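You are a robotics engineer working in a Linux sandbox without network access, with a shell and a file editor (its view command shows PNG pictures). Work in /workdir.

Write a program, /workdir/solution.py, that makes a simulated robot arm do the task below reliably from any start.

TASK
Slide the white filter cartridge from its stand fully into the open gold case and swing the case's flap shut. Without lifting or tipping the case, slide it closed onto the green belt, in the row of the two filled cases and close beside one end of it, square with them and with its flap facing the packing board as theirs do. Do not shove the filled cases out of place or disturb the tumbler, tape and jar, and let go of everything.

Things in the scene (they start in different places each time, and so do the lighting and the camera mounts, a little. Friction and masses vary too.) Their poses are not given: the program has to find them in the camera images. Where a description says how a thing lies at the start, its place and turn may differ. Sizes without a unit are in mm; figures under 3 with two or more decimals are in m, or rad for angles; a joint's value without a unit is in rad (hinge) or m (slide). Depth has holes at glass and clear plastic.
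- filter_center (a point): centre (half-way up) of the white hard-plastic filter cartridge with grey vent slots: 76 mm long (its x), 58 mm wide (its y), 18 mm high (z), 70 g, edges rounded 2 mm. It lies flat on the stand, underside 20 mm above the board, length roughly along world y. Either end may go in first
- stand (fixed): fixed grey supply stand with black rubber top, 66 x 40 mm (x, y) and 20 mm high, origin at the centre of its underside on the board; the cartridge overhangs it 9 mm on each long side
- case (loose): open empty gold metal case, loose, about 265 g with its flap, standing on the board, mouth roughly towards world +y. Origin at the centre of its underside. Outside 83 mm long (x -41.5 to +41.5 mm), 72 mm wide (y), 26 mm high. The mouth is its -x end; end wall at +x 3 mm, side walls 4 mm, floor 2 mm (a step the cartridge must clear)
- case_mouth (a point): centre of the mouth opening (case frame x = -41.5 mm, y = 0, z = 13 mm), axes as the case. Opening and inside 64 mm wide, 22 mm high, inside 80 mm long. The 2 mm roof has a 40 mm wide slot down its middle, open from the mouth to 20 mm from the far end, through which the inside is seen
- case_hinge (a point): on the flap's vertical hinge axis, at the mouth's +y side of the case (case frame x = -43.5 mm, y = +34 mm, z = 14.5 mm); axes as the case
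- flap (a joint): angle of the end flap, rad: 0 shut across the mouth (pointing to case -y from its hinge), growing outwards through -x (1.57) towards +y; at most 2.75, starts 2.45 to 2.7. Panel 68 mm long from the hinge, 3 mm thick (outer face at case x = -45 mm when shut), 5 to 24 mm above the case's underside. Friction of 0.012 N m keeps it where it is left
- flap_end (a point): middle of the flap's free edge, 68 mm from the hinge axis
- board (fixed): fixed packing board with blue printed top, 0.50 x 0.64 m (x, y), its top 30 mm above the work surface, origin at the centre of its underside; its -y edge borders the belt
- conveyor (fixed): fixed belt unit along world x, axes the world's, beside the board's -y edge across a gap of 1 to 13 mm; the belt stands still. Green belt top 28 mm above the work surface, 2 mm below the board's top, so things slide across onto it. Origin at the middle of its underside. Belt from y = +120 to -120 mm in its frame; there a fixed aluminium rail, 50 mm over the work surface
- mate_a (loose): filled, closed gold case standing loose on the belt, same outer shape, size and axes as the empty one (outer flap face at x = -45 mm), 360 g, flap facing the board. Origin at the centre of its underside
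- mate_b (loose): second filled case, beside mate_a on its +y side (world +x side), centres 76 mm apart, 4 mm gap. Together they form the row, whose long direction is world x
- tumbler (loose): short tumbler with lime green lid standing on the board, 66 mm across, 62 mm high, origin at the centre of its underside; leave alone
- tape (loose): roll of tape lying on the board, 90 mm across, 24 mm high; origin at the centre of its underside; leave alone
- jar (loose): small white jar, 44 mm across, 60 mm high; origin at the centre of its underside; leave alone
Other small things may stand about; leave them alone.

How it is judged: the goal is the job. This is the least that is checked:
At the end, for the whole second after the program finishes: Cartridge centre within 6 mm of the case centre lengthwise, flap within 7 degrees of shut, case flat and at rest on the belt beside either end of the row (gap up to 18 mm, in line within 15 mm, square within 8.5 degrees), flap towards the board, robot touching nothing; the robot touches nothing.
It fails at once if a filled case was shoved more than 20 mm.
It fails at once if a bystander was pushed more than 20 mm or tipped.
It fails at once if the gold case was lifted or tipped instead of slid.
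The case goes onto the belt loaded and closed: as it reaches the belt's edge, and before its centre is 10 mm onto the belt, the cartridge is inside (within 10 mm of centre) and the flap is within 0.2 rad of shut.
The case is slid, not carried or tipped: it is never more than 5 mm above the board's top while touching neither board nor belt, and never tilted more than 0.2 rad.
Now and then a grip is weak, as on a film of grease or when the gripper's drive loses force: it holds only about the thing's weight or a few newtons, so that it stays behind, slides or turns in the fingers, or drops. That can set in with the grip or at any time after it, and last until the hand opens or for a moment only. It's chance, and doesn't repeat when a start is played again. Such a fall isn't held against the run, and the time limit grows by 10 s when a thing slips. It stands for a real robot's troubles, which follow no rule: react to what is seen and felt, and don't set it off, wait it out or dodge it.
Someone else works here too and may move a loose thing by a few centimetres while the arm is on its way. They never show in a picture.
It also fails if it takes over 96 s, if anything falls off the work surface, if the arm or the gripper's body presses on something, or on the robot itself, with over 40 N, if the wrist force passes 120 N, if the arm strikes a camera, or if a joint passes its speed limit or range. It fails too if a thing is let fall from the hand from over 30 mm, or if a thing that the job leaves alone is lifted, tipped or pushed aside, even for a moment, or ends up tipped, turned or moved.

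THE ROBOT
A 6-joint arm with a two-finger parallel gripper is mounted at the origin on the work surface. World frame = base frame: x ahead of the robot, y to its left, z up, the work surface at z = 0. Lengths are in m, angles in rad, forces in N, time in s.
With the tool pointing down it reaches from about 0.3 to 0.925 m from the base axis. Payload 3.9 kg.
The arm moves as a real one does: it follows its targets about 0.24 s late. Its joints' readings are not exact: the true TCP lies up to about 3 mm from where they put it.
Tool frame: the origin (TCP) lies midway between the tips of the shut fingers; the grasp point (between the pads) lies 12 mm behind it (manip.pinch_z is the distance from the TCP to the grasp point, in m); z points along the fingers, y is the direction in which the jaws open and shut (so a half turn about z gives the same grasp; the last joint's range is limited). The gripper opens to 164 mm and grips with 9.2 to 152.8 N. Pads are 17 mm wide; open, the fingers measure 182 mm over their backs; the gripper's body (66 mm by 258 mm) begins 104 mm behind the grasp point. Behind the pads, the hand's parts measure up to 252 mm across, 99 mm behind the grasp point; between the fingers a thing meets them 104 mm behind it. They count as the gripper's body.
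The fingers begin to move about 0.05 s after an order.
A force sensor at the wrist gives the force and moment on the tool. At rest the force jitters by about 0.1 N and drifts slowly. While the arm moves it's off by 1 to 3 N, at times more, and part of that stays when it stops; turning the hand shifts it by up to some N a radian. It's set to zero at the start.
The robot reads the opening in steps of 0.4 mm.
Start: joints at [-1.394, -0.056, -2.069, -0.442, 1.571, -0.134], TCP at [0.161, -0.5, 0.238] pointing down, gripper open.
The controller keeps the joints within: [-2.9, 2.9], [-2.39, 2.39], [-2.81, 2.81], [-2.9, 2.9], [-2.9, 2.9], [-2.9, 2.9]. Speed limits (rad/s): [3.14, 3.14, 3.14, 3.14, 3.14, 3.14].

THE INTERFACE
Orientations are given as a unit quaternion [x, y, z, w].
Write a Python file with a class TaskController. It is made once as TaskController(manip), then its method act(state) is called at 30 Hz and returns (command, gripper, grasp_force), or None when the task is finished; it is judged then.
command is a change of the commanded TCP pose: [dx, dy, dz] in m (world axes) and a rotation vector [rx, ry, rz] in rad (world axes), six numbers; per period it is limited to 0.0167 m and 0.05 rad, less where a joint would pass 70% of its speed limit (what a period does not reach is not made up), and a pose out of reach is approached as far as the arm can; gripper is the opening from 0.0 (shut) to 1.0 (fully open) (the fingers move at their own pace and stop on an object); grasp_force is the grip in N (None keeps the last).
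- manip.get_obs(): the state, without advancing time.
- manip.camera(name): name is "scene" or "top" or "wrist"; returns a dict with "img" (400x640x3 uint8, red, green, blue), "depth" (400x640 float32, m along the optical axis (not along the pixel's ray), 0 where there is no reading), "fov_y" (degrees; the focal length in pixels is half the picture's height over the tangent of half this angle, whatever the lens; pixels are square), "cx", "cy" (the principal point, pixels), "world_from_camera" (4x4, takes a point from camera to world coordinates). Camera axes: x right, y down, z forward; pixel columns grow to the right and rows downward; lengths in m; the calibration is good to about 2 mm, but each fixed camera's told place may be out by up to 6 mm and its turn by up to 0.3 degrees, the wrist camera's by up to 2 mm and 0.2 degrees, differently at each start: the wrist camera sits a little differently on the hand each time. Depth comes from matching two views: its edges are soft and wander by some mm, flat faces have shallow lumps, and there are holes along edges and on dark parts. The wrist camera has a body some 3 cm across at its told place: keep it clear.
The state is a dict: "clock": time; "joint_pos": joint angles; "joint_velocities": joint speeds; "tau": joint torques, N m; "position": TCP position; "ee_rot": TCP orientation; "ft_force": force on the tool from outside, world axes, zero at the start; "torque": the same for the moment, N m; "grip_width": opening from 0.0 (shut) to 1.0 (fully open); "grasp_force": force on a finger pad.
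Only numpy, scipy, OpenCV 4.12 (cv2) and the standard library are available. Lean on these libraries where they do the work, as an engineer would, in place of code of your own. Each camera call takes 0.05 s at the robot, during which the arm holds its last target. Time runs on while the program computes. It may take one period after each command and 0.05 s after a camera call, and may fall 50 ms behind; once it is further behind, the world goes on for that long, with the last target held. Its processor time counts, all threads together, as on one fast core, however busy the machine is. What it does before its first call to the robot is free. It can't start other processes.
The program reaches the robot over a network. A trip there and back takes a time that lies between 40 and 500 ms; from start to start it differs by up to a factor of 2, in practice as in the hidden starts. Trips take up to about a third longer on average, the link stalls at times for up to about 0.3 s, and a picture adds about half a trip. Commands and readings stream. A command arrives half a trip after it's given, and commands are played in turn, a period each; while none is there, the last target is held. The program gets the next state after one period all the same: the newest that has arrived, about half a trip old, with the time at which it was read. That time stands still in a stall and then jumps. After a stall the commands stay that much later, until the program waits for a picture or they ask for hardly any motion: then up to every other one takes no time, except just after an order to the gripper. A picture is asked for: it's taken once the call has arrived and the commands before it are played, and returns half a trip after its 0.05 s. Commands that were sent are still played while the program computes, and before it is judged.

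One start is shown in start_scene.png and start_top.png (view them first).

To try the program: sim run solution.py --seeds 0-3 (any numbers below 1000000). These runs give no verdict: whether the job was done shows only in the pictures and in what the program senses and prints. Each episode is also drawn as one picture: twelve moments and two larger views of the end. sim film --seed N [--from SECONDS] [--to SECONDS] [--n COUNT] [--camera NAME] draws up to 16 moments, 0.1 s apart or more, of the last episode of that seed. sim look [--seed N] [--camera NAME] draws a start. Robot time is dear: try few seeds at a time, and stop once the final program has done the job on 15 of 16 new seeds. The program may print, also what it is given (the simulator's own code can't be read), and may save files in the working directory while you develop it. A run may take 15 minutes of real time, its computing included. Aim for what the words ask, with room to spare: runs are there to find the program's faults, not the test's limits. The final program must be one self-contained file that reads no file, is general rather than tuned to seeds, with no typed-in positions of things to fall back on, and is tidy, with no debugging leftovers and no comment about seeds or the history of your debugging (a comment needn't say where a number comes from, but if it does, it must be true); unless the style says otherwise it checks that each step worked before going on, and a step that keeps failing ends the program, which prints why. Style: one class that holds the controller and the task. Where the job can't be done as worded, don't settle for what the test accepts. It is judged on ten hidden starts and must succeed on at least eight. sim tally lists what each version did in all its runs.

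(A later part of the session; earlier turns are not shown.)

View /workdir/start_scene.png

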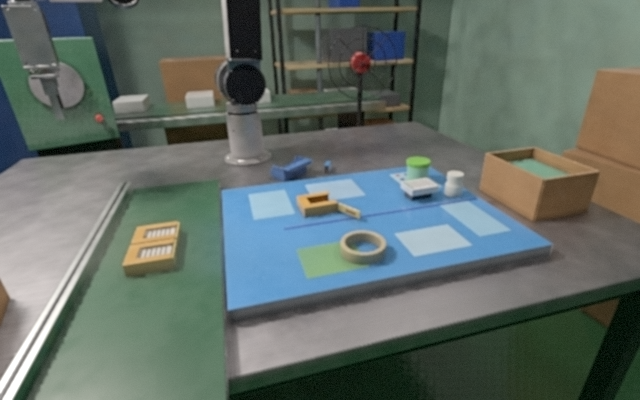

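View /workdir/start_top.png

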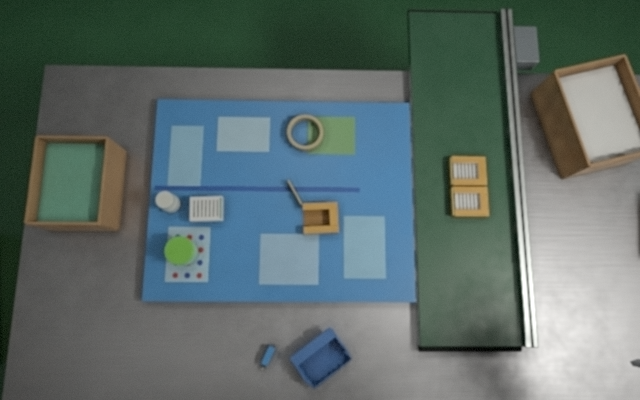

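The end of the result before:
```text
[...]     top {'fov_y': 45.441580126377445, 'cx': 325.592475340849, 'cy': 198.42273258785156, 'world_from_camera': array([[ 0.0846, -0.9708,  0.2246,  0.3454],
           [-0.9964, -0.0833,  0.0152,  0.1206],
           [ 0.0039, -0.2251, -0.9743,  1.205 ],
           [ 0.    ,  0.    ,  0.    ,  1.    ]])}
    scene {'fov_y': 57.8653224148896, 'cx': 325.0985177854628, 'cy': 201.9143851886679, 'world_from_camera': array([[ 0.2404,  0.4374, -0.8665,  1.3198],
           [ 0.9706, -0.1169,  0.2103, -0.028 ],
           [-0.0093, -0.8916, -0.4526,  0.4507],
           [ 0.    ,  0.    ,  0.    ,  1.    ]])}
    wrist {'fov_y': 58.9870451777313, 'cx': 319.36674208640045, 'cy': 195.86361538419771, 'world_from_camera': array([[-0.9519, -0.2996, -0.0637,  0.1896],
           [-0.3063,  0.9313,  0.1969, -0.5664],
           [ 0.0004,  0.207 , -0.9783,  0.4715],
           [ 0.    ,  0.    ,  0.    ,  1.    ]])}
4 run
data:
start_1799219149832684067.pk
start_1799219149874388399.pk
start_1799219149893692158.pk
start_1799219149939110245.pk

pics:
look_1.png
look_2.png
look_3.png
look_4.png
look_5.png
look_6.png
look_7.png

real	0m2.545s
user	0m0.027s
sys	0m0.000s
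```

```bash
cd /workdir; cat > dev/v.py <<'E'
import numpy as np, pickle, glob, cv2
from scipy.spatial.transform import Rotation as R
np.set_printoptions(precision=4,suppress=True,linewidth=150)
def cloud(c):
    f=200/np.tan(np.radians(c['fov_y'])/2); v,u=np.mgrid[:400,:640]; d=c['depth']
    P=np.stack([(u-c['cx'])/f*d,(v-c['cy'])/f*d,d],-1); T=c['world_from_camera']
    return P@T[:3,:3].T+T[:3,3]
def zim(c,lo,hi):
    z=cloud(c)[...,2]; im=cv2.applyColorMap(np.clip((z-lo)/(hi-lo)*255,0,255).astype('u1'),cv2.COLORMAP_TURBO); im[c['depth']==0]=0; return im
E
python3 - <<'E'
import sys; sys.path.insert(0,'dev')
from v import *
rows=[]
for f in sorted(glob.glob('data/start*'))[:2]:
    d=pickle.load(open(f,'rb'))
    st=d['st']; Rt=R.from_quat(st['ee_rot']).as_matrix(); T=d['wrist']['world_from_camera']
    print(Rt, Rt.T@(T[:3,3]-st['position']), Rt.T@T[:3,:3],sep='\n')
    c=d['top']
    rows.append(np.hstack([cv2.resize(x[80:330,130:530],None,fx=2,fy=2,interpolation=cv2.INTER_NEAREST) for x in(c['img'][...,::-1],zim(c,0.01,0.1))]))
c=d['wrist']
rows.append(cv2.resize(np.hstack([c['img'][...,::-1],zim(c,0,0.35)]),(1600,500)))
cv2.imwrite('m.png',np.vstack(rows))
E
```

View /workdir/m.png

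```text
[[ 0.3058 -0.9521 -0.0001]
 [-0.9521 -0.3058  0.0012]
 [-0.0011 -0.0002 -1.    ]]
[ 0.0724 -0.0072 -0.2336]
[[ 0.0005 -0.9786 -0.2059]
 [ 1.      0.0003  0.0007]
 [-0.0006 -0.2059  0.9786]]
[[ 0.3058 -0.9521 -0.0002]
 [-0.9521 -0.3058  0.0011]
 [-0.0011 -0.0002 -1.    ]]
[ 0.0724 -0.0072 -0.2336]
[[ 0.0005 -0.9786 -0.2059]
 [ 1.      0.0004  0.0006]
 [-0.0005 -0.2059  0.9786]]
```

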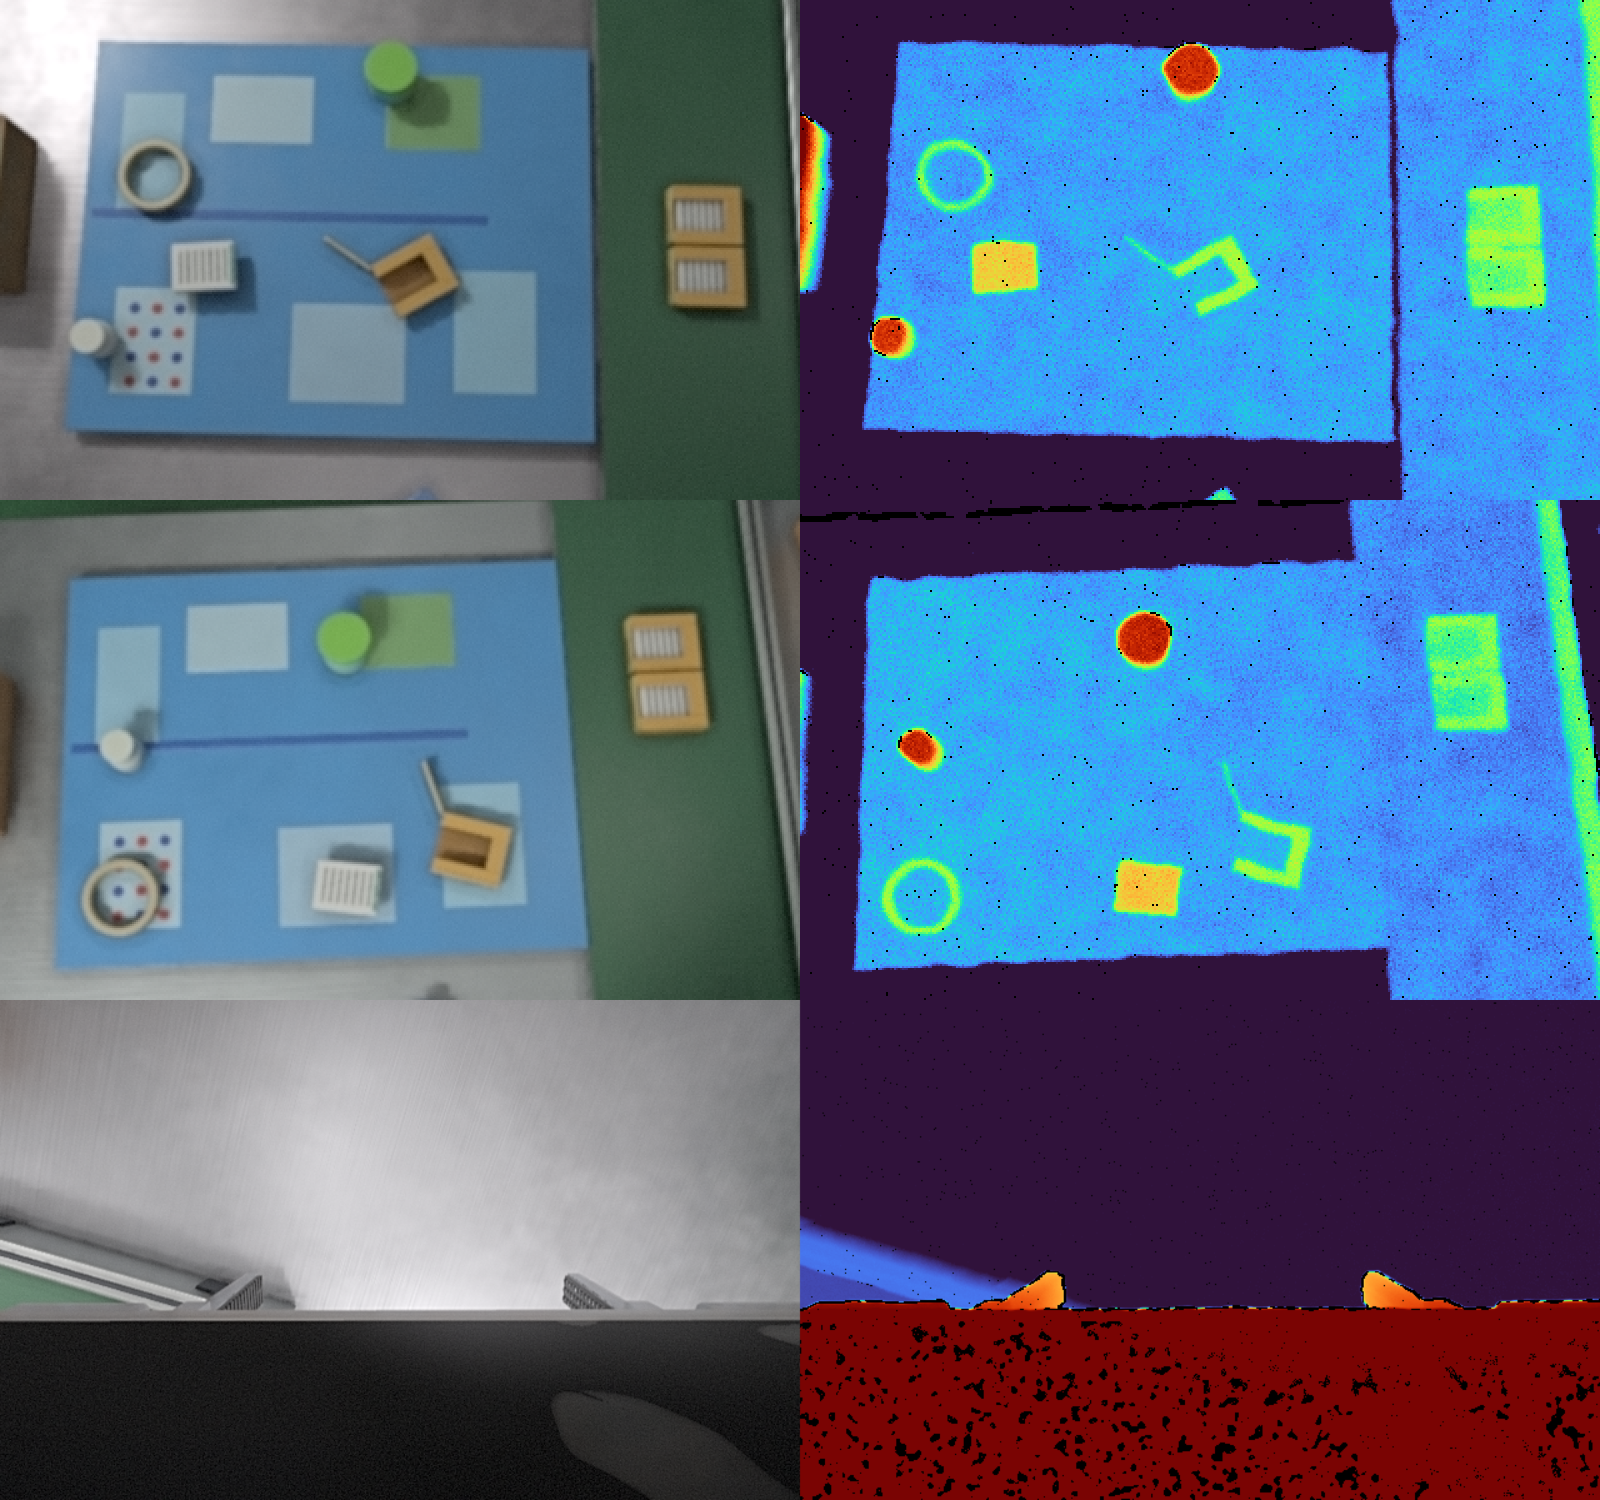

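```bash
cd /workdir; python3 - <<'E'
import sys; sys.path.insert(0,'dev')
from v import *
for f in sorted(glob.glob('data/start*')):
    d=pickle.load(open(f,'rb')); c=d['top']; P=cloud(c); hsv=cv2.cvtColor(c['img'],cv2.COLOR_RGB2HSV)
    ok=c['depth']>0
    blue=ok&(abs(hsv[...,0].astype(int)-104)<8)&(hsv[...,1]>90)&(abs(P[...,2]-.03)<.012)
    n,l,s,_=cv2.connectedComponentsWithStats(cv2.morphologyEx(blue.astype('u1'),cv2.MORPH_CLOSE,np.ones((3,3)))); b=(l==1+s[1:,4].argmax())&blue
    Q=P[b]; print('board',cv2.minAreaRect((Q[:,:2]*1000).astype('f4')),np.linalg.lstsq(np.c_[Q[:,:2]-Q[:,:2].mean(0),np.ones(len(Q))],Q[:,2],rcond=None)[0],Q[:,2].std())
    m=ok&(P[...,2]>.045)&(P[...,0]>.2)&(P[...,0]<1)&(abs(P[...,1])<.6)
    n,l,s,_=cv2.connectedComponentsWithStats(m.astype('u1'))
    for i in range(1,n):
        if s[i,4]>60:
            Q=P[l==i]; r=cv2.minAreaRect((Q[:,:2]*1000).astype('f4'))
            print('  ',np.round(r[0]),np.round(r[1]),round(r[2]),'z',np.median(Q[:,2]).round(3),np.median(hsv[l==i],0))
E
```

```text
board ((602.6817626953125, 214.99148559570312), (505.73712158203125, 647.9212646484375), 0.14035028219223022) [-0.0016 -0.0026  0.029 ] 0.0027594151229185294
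   [ 628. -376.] [ 86. 750.] 87 z 0.051 [68.  6. 99.]
   [ 800. -517.] [278. 167.] 0 z 0.093 [ 21.  17. 105.]
   [807. 150.] [76. 69.] 27 z 0.088 [ 49. 121. 156.]
   [667. 448.] [96. 85.] 46 z 0.049 [ 33.  21. 152.]
   [ 591. -239.] [151.  94.] 2 z 0.052 [ 20. 103. 139.]
   [545. 117.] [75. 87.] 32 z 0.054 [ 19. 123. 153.]
   [552. 375.] [65. 80.] 6 z 0.066 [ 60.   7. 162.]
   [462. 506.] [52. 49.] 88 z 0.084 [ 81.  15. 165.]
   [272. 113.] [17. 40.] 36 z 0.047 [108.  79. 136.]
   [235. 162.] [19. 49.] 42 z 0.047 [108.  79. 137.]
board ((599.4962158203125, 229.8854217529297), (645.5513916015625, 503.6185302734375), 89.93755340576172) [-0.001   0.005   0.0298] 0.002805847357326563
   [ 978. -392.] [45. 43.] 90 z 0.047 [102.  13. 100.]
   [ 624. -344.] [ 37. 751.] 89 z 0.048 [ 60.  12. 103.]
   [ 807. -534.] [273. 192.] 15 z 0.087 [ 21.  18. 132.]
   [738. 191.] [69. 81.] 89 z 0.09 [ 49. 121. 172.]
   [ 680. -213.] [150.  90.] 0 z 0.049 [ 19. 115. 161.]
   [609. 470.] [62. 43.] 54 z 0.084 [ 79.  18. 186.]
   [467.  47.] [89. 76.] 73 z 0.053 [ 19. 122. 179.]
   [429. 466.] [93. 88.] 88 z 0.052 [ 27.   33.5 161. ]
   [427. 196.] [77. 62.] 81 z 0.067 [ 42.   7. 182.]
   [246. 151.] [ 20. 104.] 38 z 0.047 [107. 117. 162.]
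board ((608.9766845703125, 216.7626190185547), (645.681884765625, 508.50048828125), 89.9079818725586) [0.003  0.001  0.0335] 0.002855555173359789
   [ 630. -376.] [ 91. 742.] 87 z 0.053 [ 90.   7. 108.]
   [ 811. -539.] [270. 181.] 14 z 0.095 [ 17.   17.5 116. ]
   [787. 199.] [44. 62.] 79 z 0.084 [101.  21. 175.]
   [655. 297.] [84. 66.] 77 z 0.071 [ 73.   5. 169.]
   [638. 479.] [91. 88.] 73 z 0.053 [ 33.  22. 149.]
   [ 469. -225.] [ 93. 149.] 89 z 0.053 [ 19.  101.5 145. ]
   [463. -12.] [105.  97.] 56 z 0.056 [ 19. 121. 155.]
   [526. 477.] [82. 73.] 37 z 0.093 [ 50.  97. 172.]
   [258. 142.] [ 20. 108.] 36 z 0.048 [107. 124. 132.]
board ((598.3504638671875, 219.75868225097656), (643.4388427734375, 502.17877197265625), 89.761474609375) [-0.0013 -0.0002  0.0244] 0.0025731896325573386
   [ 795. -539.] [264. 173.] 12 z 0.086 [ 20.  15. 164.]
   [ 900. -358.] [56. 24.] 14 z 0.047 [ 15.    5.  104.5]
   [ 768. -361.] [21. 64.] 89 z 0.047 [ 10.   10.  120.5]
   [663. 278.] [79. 66.] 81 z 0.061 [ 50.   8. 171.]
   [ 631. -357.] [212.  27.] 0 z 0.047 [ 10.   8. 111.]
   [602. 477.] [80. 71.] 67 z 0.085 [ 49.  115.5 177. ]
   [490. 482.] [44. 52.] 17 z 0.08 [ 90.   8. 195.]
   [501.  -9.] [82. 73.] 82 z 0.05 [ 19. 120. 144.]
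   [ 491. -221.] [89. 74.] 88 z 0.048 [ 19. 120. 149.]
   [ 385. -358.] [273.  30.] 0 z 0.047 [ 10.   6. 114.]
   [ 416. -221.] [89. 70.] 90 z 0.048 [ 19.  120.5 159. ]
   [ 236. -478.] [32. 14.] 78 z 0.256 [120.  13.  99.]
```

```bash
cd /workdir; cat > dev/probe.py <<'E'
import numpy as np, pickle, time
from scipy.spatial.transform import Rotation as R
def down(y): return R.from_euler('z',y)*R.from_euler('x',np.pi)
class TaskController:
    def __init__(s, manip):
        s.m=manip; s.g=None; s.log=[]; s.pics=[]; s.open=1.; s.f=30
    def act(s, st):
        s.st=st
        if s.g is None:
            s.p=st['position'].copy(); s.r=R.from_quat(st['ee_rot']); s.g=s.run()
        c=next(s.g,None)
        s.log.append((st,s.p.copy(),s.r.as_quat(),s.open))
        if c is None:
            pickle.dump((s.log,s.pics),open('/workdir/data/probe.pk','wb')); return None
        return c,s.open,s.f
    def wait(s,t):
        for _ in range(int(t*30)): yield np.zeros(6)
    def move(s,p,y,v=.3):
        p=np.array(p); d=p-s.p; w=(down(y)*s.r.inv()).as_rotvec()
        n=int(30*max(1.5*np.linalg.norm(d)/v,1.5*np.linalg.norm(w)/1.2,.3))
        t=np.linspace(0,1,n+1); u=np.diff(3*t*t-2*t**3)
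        for k in u:
            s.p=s.p+k*d; s.r=R.from_rotvec(k*w)*s.r
            yield np.r_[k*d,k*w]
    def pic(s,*names):
        yield from s.wait(.5)
        s.pics.append({n:s.m.camera(n) for n in names})
    def run(s):
        Y=-np.pi/2
        yield from s.move([.68,-.15,.15],Y); yield from s.pic('wrist')
        yield from s.move([.467,.12,.15],Y); yield from s.pic('wrist','top','scene')
        yield from s.move([.427,.24,.13],Y); s.open=.55; yield from s.pic('wrist')
        s.open=0
        yield from s.move([.47,.13,.09],Y-.3); yield from s.pic('wrist','top','scene')
        yield from s.move([.62,.05,.09],0); 
        yield from s.move([.62,.05,.036],0); yield from s.wait(.7)
        for z in np.arange(.035,.0255,-.001):
            if s.st['ft_force'][2]>20: break
            yield from s.move([.62,.05,z],0); yield from s.wait(.5)
        yield from s.move([.62,.05,.1],0); yield from s.wait(.5)
        s.open=.6
        yield from s.move([.56,-.2,.1],0);yield from s.pic('wrist','top','scene')
E
sim run dev/probe.py --seeds 1; python3 - <<'E'
import sys; sys.path.insert(0,'dev')
from v import *
log,pics=pickle.load(open('data/probe.pk','rb'))
for i,(st,p,q,o) in enumerate(log):
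    if i%6==0: print(i,round(st['clock'],2),p,(st['position']-p)*1000,np.degrees((R.from_quat(st['ee_rot'])*R.from_quat(q).inv()).as_rotvec()).round(2),st['ft_force'].round(1),o,round(st['grip_width'],3),st['joint_pos'][[0,5]].round(2))
cv2.imwrite('m.png',np.vstack([np.hstack([p['wrist']['img'][:270,:,::-1],zim(p['wrist'],.02,.08)[:270]]) for p in pics]))
cv2.imwrite('m2.png',np.vstack([np.hstack([p['top']['img'][...,::-1],p['scene']['img'][...,::-1]]) for p in pics if 'top' in p]))
E
```

View /workdir/m.png

View /workdir/m2.png

```text
seed 1: ran (25.0 s)
  peaks (forces smoothed over 0.04 s; joint_speed as a share of its limit): {'wrist_N': 38.82, 'joint_speed': 0.41}
seed 1 drawn, picture: /workdir/pics/film_5_1.png
1 run
0 0.0 [ 0.1607 -0.4993  0.238 ] [-0.1751 -0.1178  0.0297] [0.   0.   0.01] [0. 0. 0.] 1.0 0.999 [-1.39 -0.13]
6 0.16 [ 0.1687 -0.4939  0.2366] [-8.219  -5.5175  1.4273] [-0.    0.    0.28] [-0.1  0.2  0. ] 1.0 0.999 [-1.39 -0.13]
12 0.38 [ 0.1875 -0.4813  0.2334] [-23.8721 -16.4288   4.5531] [-0.05 -0.01  0.78] [-1.1 -0.4 -0.5] 1.0 0.999 [-1.39 -0.13]
18 0.57 [ 0.2156 -0.4624  0.2287] [-39.6248 -27.1912   7.2288] [-0.05 -0.01  1.34] [0.2 0.6 1.1] 1.0 0.999 [-1.36 -0.09]
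24 0.76 [ 0.2512 -0.4384  0.2227] [-55.3001 -37.9677   9.9003] [-0.05 -0.01  1.9 ] [-0.4  0.4 -1.5] 1.0 0.999 [-1.32 -0.04]
30 0.97 [ 0.2927 -0.4105  0.2156] [-64.1485 -44.2727  11.4536] [-0.05 -0.01  2.22] [ 0.6 -0.4 -0.2] 1.0 0.999 [-1.24  0.06]
36 1.17 [ 0.3386 -0.3796  0.2078] [-74.1994 -51.3343  13.555 ] [-0.09 -0.02  2.57] [-1.7 -0.6 -1.3] 1.0 0.999 [-1.16  0.16]
42 1.37 [ 0.3872 -0.347   0.1996] [-80.0534 -55.7006  15.0352] [-0.13 -0.06  2.78] [0.8 0.7 1.4] 1.0 0.999 [-1.06  0.29]
48 1.57 [ 0.4368 -0.3136  0.1912] [-83.6391 -57.4828  14.9097] [-0.06 -0.02  2.9 ] [-0.6  0.9 -0.9] 1.0 0.999 [-0.95  0.43]
54 1.77 [ 0.4859 -0.2805  0.1829] [-82.425  -56.2317  14.2753] [-0.01  0.01  2.84] [-1.3  0.6 -0.1] 1.0 0.999 [-0.83  0.58]
60 1.96 [ 0.5329 -0.249   0.1749] [-84.3295 -57.5127  14.7169] [-0.    0.02  2.91] [-0.   0.4 -0.4] 1.0 0.999 [-0.73  0.7 ]
66 2.17 [ 0.576  -0.2199  0.1676] [-77.2222 -52.6323  13.6883] [0.   0.01 2.66] [ 1.1  1.  -1.1] 1.0 0.999 [-0.62  0.84]
72 2.37 [ 0.6138 -0.1945  0.1612] [-69.4821 -47.1412  12.3254] [0.01 0.03 2.39] [0.9 0.8 0.5] 1.0 0.999 [-0.54  0.95]
78 2.57 [ 0.6445 -0.1739  0.156 ] [-58.7064 -39.7194  10.5967] [-0.    0.01  2.02] [ 0.4  0.7 -1.3] 1.0 0.999 [-0.46  1.05]
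84 2.77 [ 0.6666 -0.159   0.1523] [-44.9707 -30.4197   8.5   ] [-0.02 -0.04  1.56] [-0.6  0.5  0.7] 1.0 0.999 [-0.4   1.13]
90 2.98 [ 0.6784 -0.151   0.1503] [-27.6163 -18.6283   5.4945] [-0.03 -0.03  0.97] [-0.8  0.4 -0.4] 1.0 0.999 [-0.36  1.19]
96 3.17 [ 0.68 -0.15  0.15] [-10.4484  -7.3435   2.3188] [-0.05  0.    0.37] [ 0.7  0.  -0.1] 1.0 0.999 [-0.33  1.23]
102 3.38 [ 0.68 -0.15  0.15] [-2.2305 -1.9313  0.9118] [-0.06  0.    0.08] [-0.1  0.4 -0.3] 1.0 0.999 [-0.32  1.25]
108 3.57 [ 0.68 -0.15  0.15] [-0.4282 -0.8253  0.611 ] [-0.07  0.01  0.  ] [ 0.   0.3 -0.5] 1.0 0.999 [-0.32  1.25]
114 3.93 [ 0.6718 -0.1397  0.15  ] [  8.1659 -10.7804   0.4886] [-0.06  0.01 -0.  ] [-0.2  0.5 -0.4] 1.0 0.999 [-0.32  1.25]
120 4.13 [ 0.6502 -0.1122  0.15  ] [ 27.4597 -35.0688   0.1178] [-0.05  0.06 -0.02] [ 0.8 -0.8 -0.1] 1.0 0.999 [-0.31  1.26]
126 4.34 [ 0.6191 -0.0728  0.15  ] [ 44.6027 -56.6125   0.3789] [-0.06  0.03 -0.02] [ 0.8 -1.   0.5] 1.0 0.999 [-0.3   1.27]
132 4.53 [ 0.5829 -0.0269  0.15  ] [ 57.8631 -72.6512   0.6534] [-0.06  0.02 -0.  ] [ 1.3 -0.4  0.6] 1.0 0.999 [-0.26  1.31]
138 4.74 [0.5456 0.0204 0.15  ] [ 61.9368 -76.9986   0.9319] [-0.07  0.02  0.  ] [ 1.4 -0.1  0.1] 1.0 0.999 [-0.21  1.36]
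144 4.94 [0.5114 0.0637 0.15  ] [ 60.0986 -74.1361   1.11  ] [-0.07  0.01  0.01] [-0.  -0.4  0.5] 1.0 0.999 [-0.14  1.43]
150 5.14 [0.4846 0.0977 0.15  ] [ 51.0339 -62.6217   1.0673] [-0.06  0.01  0.02] [ 0.3 -0.2  0.7] 1.0 0.999 [-0.07  1.51]
156 5.33 [0.4691 0.1173 0.15  ] [ 36.058  -44.0712   1.0002] [-0.07  0.    0.03] [-1.4 -0.1 -0.1] 1.0 0.999 [0.01 1.58]
162 5.54 [0.467 0.12  0.15 ] [ 13.8998 -16.8536   0.7731] [-0.07  0.    0.03] [0.3 0.7 0.6] 1.0 0.999 [0.07 1.64]
168 5.74 [0.467 0.12  0.15 ] [ 3.1895 -3.9785  0.6044] [-0.07  0.    0.02] [-0.7  0.9  0.1] 1.0 0.999 [0.1  1.67]
174 5.92 [0.467 0.12  0.15 ] [ 0.7943 -1.2593  0.5053] [-0.07  0.01 -0.01] [-0.5  0.5 -0.3] 1.0 0.999 [0.1  1.67]
180 6.58 [0.4576 0.1483 0.1453] [  9.4983 -28.7316   5.1802] [-0.07  0.01 -0.  ] [-0.3 -0.3  0. ] 1.0 0.999 [0.11 1.68]
186 6.79 [0.4393 0.2031 0.1361] [ 24.2757 -71.5959  13.0549] [-0.06 -0.08 -0.04] [-0.1 -1.9 -0.7] 1.0 0.999 [0.13 1.7 ]
192 6.98 [0.4273 0.239  0.1302] [ 24.1892 -69.4591  12.5969] [-0.06 -0.06 -0.02] [-0.3 -0.9 -0. ] 1.0 0.999 [0.21 1.79]
198 7.18 [0.427 0.24  0.13 ] [  9.1897 -25.2363   5.0041] [-0.06 -0.03  0.02] [-1.6  2.5 -1.2] 0.55 0.999 [0.31 1.88]
204 7.38 [0.427 0.24  0.13 ] [ 1.1008 -5.7089  0.8206] [-0.1   0.07  0.04] [-0.9  0.4 -0.2] 0.55 0.849 [0.36 1.93]
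210 7.74 [0.4285 0.2362 0.1286] [-1.3863  2.9102  1.8031] [-0.08  0.01  0.58] [ 0.2 -0.1  0.4] 0 0.558 [0.37 1.94]
216 7.94 [0.4449 0.1941 0.1133] [-17.3573  44.9378  17.1401] [-0.05 -0.02  7.07] [-0.5  0.9  0.7] 0 0.488 [0.37 1.94]
222 8.14 [0.4646 0.1439 0.095 ] [-28.3764  75.7997  28.5532] [-0.02 -0.08 11.81] [-0.6  1.6  1. ] 0 0.311 [0.32 1.95]
228 8.34 [0.47 0.13 0.09] [-16.6348  47.3699  17.9679] [-0.03 -0.05  7.36] [-0.5 -1.2 -0.6] 0 0.129 [0.23 1.97]
234 8.55 [0.47 0.13 0.09] [-3.4302 11.6012  4.8459] [-0.04  0.01  1.82] [-0.1 -0.8 -0.5] 0 0.005 [0.15 1.99]
240 8.74 [0.47 0.13 0.09] [-0.4899  2.1715  1.4896] [-0.04  0.01  0.38] [ 0.  -0.4 -0.5] 0 0.002 [0.13 1.99]
246 9.39 [0.4722 0.1288 0.09  ] [-2.1574  0.8653  0.484 ] [-0.04  0.03 -1.56] [-0.4  0.2  0. ] 0 0.002 [0.13 2.  ]
252 9.6 [0.4799 0.1247 0.09  ] [-9.9335  4.4412 -0.1227] [-0.06  0.1  -6.55] [-1.   0.7 -0. ] 0 0.002 [0.12 1.99]
258 9.8 [0.4922 0.1181 0.09  ] [-17.105    8.5413   0.2001] [ -0.06   0.02 -11.96] [-0.6 -0.4  1.3] 0 0.002 [0.12 1.92]
264 10.0 [0.5079 0.1098 0.09  ] [-23.3753  11.8638   0.2033] [ -0.06   0.02 -16.47] [ 0.3  0.8 -0.1] 0 0.002 [0.11 1.79]
270 10.19 [0.5259 0.1002 0.09  ] [-28.5088  14.7075   0.2101] [ -0.06   0.   -20.15] [-0.2  1.2  1.4] 0 0.002 [0.09 1.61]
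276 10.4 [0.545 0.09  0.09 ] [-30.551   15.8197   0.1997] [ -0.06  -0.01 -21.63] [ 0.5  0.1 -0.5] 0 0.002 [0.07 1.38]
282 10.59 [0.5641 0.0798 0.09  ] [-32.1541  16.718    0.2178] [ -0.06  -0.02 -22.79] [ 1.3  0.1 -0.4] 0 0.002 [0.05 1.14]
288 10.8 [0.5821 0.0702 0.09  ] [-30.3231  15.7238   0.1895] [ -0.06  -0.04 -21.5 ] [-0.9  1.9 -0.6] 0 0.002 [0.03 0.88]
294 10.98 [0.5978 0.0619 0.09  ] [-28.9659  14.8872   0.1382] [ -0.06  -0.04 -20.53] [ 0.6 -0.   0.9] 0 0.002 [0.01 0.65]
300 11.2 [0.6101 0.0553 0.09  ] [-22.7011  11.464    0.1427] [ -0.06  -0.05 -16.08] [-0.1  0.9  0.6] 0 0.002 [-0.01  0.4 ]
306 11.39 [0.6178 0.0512 0.09  ] [-16.6954   8.1466   0.0421] [ -0.06  -0.05 -11.75] [ 0.9  0.1 -1. ] 0 0.002 [-0.02  0.21]
312 11.6 [0.62   0.05   0.0881] [-7.9516  3.381   1.9219] [-0.06 -0.05 -5.5 ] [-0.5  1.  -0.3] 0 0.002 [-0.03  0.07]
318 11.8 [0.62   0.05   0.0428] [-2.235   0.3147 46.8804] [-0.06 -0.05 -1.45] [0.7 1.  1.5] 0 0.002 [-0.03 -0.01]
324 11.99 [0.62  0.05  0.036] [ 1.313  -0.5169 35.1895] [-0.07 -0.21 -0.3 ] [ 1.6 -0.3  0.5] 0 0.002 [-0.03 -0.03]
330 12.19 [0.62  0.05  0.036] [ 0.3023 -0.6983  8.1949] [-0.06 -0.01 -0.06] [-0.3  1.6 -0.6] 0 0.002 [-0.03 -0.03]
336 12.39 [0.62  0.05  0.036] [ 0.4185 -0.4981  2.1711] [-0.03 -0.09 -0.01] [ 0.6  0.6 -0.2] 0 0.002 [-0.03 -0.03]
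342 12.6 [0.62  0.05  0.036] [ 0.312  -0.4207  1.0287] [-0.01 -0.09  0.  ] [0.2 1.2 0.6] 0 0.002 [-0.03 -0.03]
348 12.8 [0.62   0.05   0.0351] [ 0.1253 -0.4451  1.4532] [-0.01 -0.07 -0.  ] [0.2 1.2 0.5] 0 0.002 [-0.03 -0.03]
354 12.99 [0.62  0.05  0.035] [ 0.1392 -0.4457  1.1665] [-0.01 -0.07 -0.  ] [0.6 0.9 0.4] 0 0.002 [-0.03 -0.03]
360 13.19 [0.62  0.05  0.035] [ 0.0828 -0.4076  0.6585] [-0.01 -0.07 -0.  ] [0.2 0.9 0.2] 0 0.002 [-0.03 -0.03]
366 13.39 [0.62  0.05  0.035] [ 0.0887 -0.4263  0.5562] [-0.01 -0.07 -0.  ] [0.3 1.  0.3] 0 0.002 [-0.03 -0.03]
372 13.59 [0.62   0.05   0.0341] [ 0.0695 -0.3973  1.3703] [-0.01 -0.06 -0.  ] [0.5 0.9 0.5] 0 0.002 [-0.03 -0.03]
378 13.79 [0.62  0.05  0.034] [ 0.0686 -0.418   1.1021] [-0.01 -0.06 -0.  ] [ 0.6  1.1 -0. ] 0 0.002 [-0.03 -0.03]
384 13.99 [0.62  0.05  0.034] [ 0.0115 -0.4164  0.5745] [-0.01 -0.06  0.  ] [ 0.5  1.2 -0.1] 0 0.002 [-0.03 -0.03]
390 14.2 [0.62  0.05  0.034] [ 0.0483 -0.4489  0.5339] [-0.01 -0.06 -0.  ] [ 0.4  1.3 -0. ] 0 0.002 [-0.03 -0.03]
396 14.39 [0.62   0.05   0.0331] [ 0.1038 -0.4251  1.382 ] [-0.01 -0.07 -0.  ] [ 0.4  1.2 -0.1] 0 0.002 [-0.03 -0.03]
402 14.59 [0.62  0.05  0.033] [ 0.0839 -0.4174  1.1115] [-0.01 -0.07  0.  ] [ 0.4  1.4 -0.1] 0 0.002 [-0.03 -0.03]
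408 14.79 [0.62  0.05  0.033] [ 0.0804 -0.4077  0.6252] [-0.01 -0.06 -0.  ] [0.5 1.  0.1] 0 0.002 [-0.03 -0.03]
414 14.99 [0.62  0.05  0.033] [ 0.0064 -0.4098  0.4965] [-0.01 -0.06  0.  ] [0.4 1.4 0.1] 0 0.002 [-0.03 -0.03]
420 15.19 [0.62   0.05   0.0321] [ 0.0725 -0.4383  1.3433] [-0.01 -0.06 -0.  ] [ 0.3  1.1 -0. ] 0 0.002 [-0.03 -0.03]
426 15.4 [0.62  0.05  0.032] [ 0.0896 -0.4264  1.1018] [-0.01 -0.07  0.  ] [0.6 1.1 0.1] 0 0.002 [-0.03 -0.03]
432 15.53 [0.62  0.05  0.032] [ 0.1158 -0.4165  0.7582] [-0.01 -0.07  0.  ] [ 0.4  1.  -0.1] 0 0.002 [-0.03 -0.03]
438 15.8 [0.62  0.05  0.032] [ 0.051  -0.4255  0.5476] [-0.01 -0.06 -0.  ] [ 0.4  0.9 -0.2] 0 0.002 [-0.03 -0.03]
444 16.0 [0.62   0.05   0.0311] [ 0.0936 -0.4146  1.3474] [-0.01 -0.07  0.  ] [ 0.2  0.8 -0.1] 0 0.002 [-0.03 -0.03]
450 16.19 [0.62  0.05  0.031] [ 0.0866 -0.4252  1.1308] [-0.01 -0.07  0.  ] [ 0.1  0.8 -0. ] 0 0.002 [-0.03 -0.03]
456 16.39 [0.62  0.05  0.031] [ 0.0234 -0.4041  0.5676] [-0.01 -0.06  0.  ] [ 0.2  1.  -0. ] 0 0.002 [-0.03 -0.03]
462 16.6 [0.62  0.05  0.031] [ 0.0991 -0.412   0.5773] [-0.01 -0.07  0.  ] [0.1 0.9 0. ] 0 0.002 [-0.03 -0.03]
468 16.8 [0.62   0.05   0.0301] [ 0.0627 -0.448   1.3514] [-0.01 -0.06 -0.  ] [0.1 0.9 0.1] 0 0.002 [-0.03 -0.03]
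474 17.0 [0.62 0.05 0.03] [ 0.0862 -0.4453  1.1106] [-0.01 -0.07 -0.  ] [0.1 0.9 0.3] 0 0.002 [-0.03 -0.03]
480 17.19 [0.62 0.05 0.03] [ 0.0314 -0.4147  0.5875] [-0.01 -0.06  0.  ] [ 0.1  1.3 -0. ] 0 0.002 [-0.03 -0.03]
486 17.4 [0.62 0.05 0.03] [ 0.1112 -0.4184  0.5725] [-0.   -0.07 -0.  ] [0.2 1.  0.2] 0 0.002 [-0.03 -0.03]
492 17.59 [0.62   0.05   0.0291] [ 0.075  -0.402   1.3535] [-0.   -0.06 -0.  ] [0.3 1.1 0.2] 0 0.002 [-0.03 -0.03]
498 17.8 [0.62  0.05  0.029] [ 0.0912 -0.3853  1.1831] [-0.   -0.07 -0.  ] [0.  1.3 0.2] 0 0.002 [-0.03 -0.03]
504 17.99 [0.62  0.05  0.029] [ 0.0158 -0.3926  0.6373] [-0.   -0.06 -0.  ] [0.1 1.2 0.1] 0 0.002 [-0.03 -0.03]
510 18.2 [0.62  0.05  0.029] [ 0.0733 -0.3561  0.5316] [-0.   -0.06  0.  ] [0.3 1.1 0.3] 0 0.002 [-0.03 -0.03]
516 18.39 [0.62   0.05   0.0281] [ 0.0551 -0.3647  1.345 ] [-0.   -0.06  0.  ] [0.3 1.  0.1] 0 0.002 [-0.03 -0.03]
522 18.6 [0.62  0.05  0.028] [ 0.0906 -0.3976  1.1379] [-0.   -0.07  0.  ] [0.  1.  0.2] 0 0.002 [-0.03 -0.03]
528 18.8 [0.62  0.05  0.028] [ 0.0376 -0.3985  0.5923] [-0.   -0.06  0.  ] [ 0.5  0.8 -0.1] 0 0.002 [-0.03 -0.03]
534 18.99 [0.62  0.05  0.028] [ 0.0708 -0.3781  0.5133] [-0.   -0.06 -0.  ] [0.5 0.8 0.1] 0 0.002 [-0.03 -0.03]
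540 19.2 [0.62   0.05   0.0271] [ 0.0931 -0.3971  1.3772] [-0.   -0.07 -0.  ] [0.4 0.7 0.2] 0 0.002 [-0.03 -0.03]
546 19.4 [0.62  0.05  0.027] [ 0.2029 -0.3833  1.2706] [-0.   -0.09 -0.  ] [-2.4  0.6  5.3] 0 0.002 [-0.03 -0.03]
552 19.59 [0.62  0.05  0.027] [ 0.4134 -0.4157  1.2202] [-0.01 -0.13  0.  ] [-6.3  0.6 11.2] 0 0.002 [-0.03 -0.03]
558 19.79 [0.62  0.05  0.027] [ 0.4974 -0.4083  1.3064] [-0.01 -0.15 -0.  ] [-7.7  0.8 12.7] 0 0.002 [-0.03 -0.03]
564 19.99 [0.62   0.05   0.0261] [ 0.4375 -0.4059  2.0996] [-0.01 -0.14 -0.  ] [-8.1  0.8 13.4] 0 0.002 [-0.03 -0.03]
570 20.2 [0.62  0.05  0.026] [ 0.669  -0.3908  2.1979] [-0.01 -0.19 -0.  ] [-13.4   1.1  22. ] 0 0.002 [-0.03 -0.03]
576 20.39 [0.62  0.05  0.026] [ 0.7933 -0.3837  2.2017] [-0.01 -0.23  0.  ] [-19.9   0.9  30.3] 0 0.002 [-0.03 -0.03]
582 20.59 [0.62   0.05   0.0277] [ 0.7682 -0.4329  0.4295] [-0.01 -0.23 -0.  ] [-21.3   0.8  31.9] 0 0.002 [-0.03 -0.03]
588 20.79 [0.62   0.05   0.0778] [  0.7744  -0.4458 -49.5988] [-0.01 -0.23 -0.  ] [-21.    1.1  31.5] 0 0.002 [-0.03 -0.03]
594 21.0 [0.62 0.05 0.1 ] [ -1.5842  -0.3365 -55.0536] [ 0.    0.21 -0.  ] [ 0.1  2.  -1.8] 0 0.002 [-0.03 -0.03]
600 21.2 [0.62 0.05 0.1 ] [  0.3176  -0.4256 -16.1281] [-0.   -0.04 -0.  ] [-0.1  1.6  0.8] 0 0.002 [-0.03 -0.03]
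606 21.4 [0.62 0.05 0.1 ] [-0.3418 -0.3525 -3.4927] [0.   0.01 0.  ] [0.  0.6 0.5] 0 0.002 [-0.03 -0.03]
612 21.6 [0.6172 0.0382 0.1   ] [ 2.5515 11.4518 -0.7047] [-0.   -0.01  0.  ] [0.3 0.8 0. ] 0.6 0.002 [-0.03 -0.03]
618 21.8 [ 0.6078 -0.0007  0.1   ] [12.0284 47.1576  0.7699] [-0.   -0.1   0.04] [1.3 2.6 1. ] 0.6 0.146 [-0.04 -0.04]
624 21.99 [ 0.5947 -0.0553  0.1   ] [19.969  80.6677  0.6512] [-0.01 -0.07  0.04] [0.3 2.  0.5] 0.6 0.32 [-0.07 -0.07]
630 22.19 [ 0.5807 -0.1139  0.1   ] [24.2269 96.6807  0.6044] [-0.01 -0.06  0.01] [ 0.6  2.2 -0.6] 0.6 0.5 [-0.14 -0.14]
636 22.39 [ 0.5685 -0.1646  0.1   ] [23.7455 92.8074  0.6901] [-0.02 -0.07 -0.01] [ 0.5  1.5 -0.2] 0.6 0.597 [-0.24 -0.24]
642 22.59 [ 0.5611 -0.1956  0.1   ] [17.8405 68.4509  0.6817] [-0.03 -0.07 -0.03] [1.7 1.5 1.1] 0.6 0.599 [-0.33 -0.33]
648 22.79 [ 0.56 -0.2   0.1 ] [ 7.2189 28.62    0.6746] [-0.03 -0.06 -0.05] [-0.6  0.1 -0.3] 0.6 0.599 [-0.41 -0.41]
654 23.0 [ 0.56 -0.2   0.1 ] [1.4895 5.5445 0.8108] [-0.05 -0.09 -0.04] [0.1 0.4 0.6] 0.6 0.599 [-0.45 -0.45]
660 23.19 [ 0.56 -0.2   0.1 ] [0.3129 0.8536 0.5858] [-0.03 -0.07  0.01] [ 0.7  0.9 -0.1] 0.6 0.599 [-0.46 -0.46]
```

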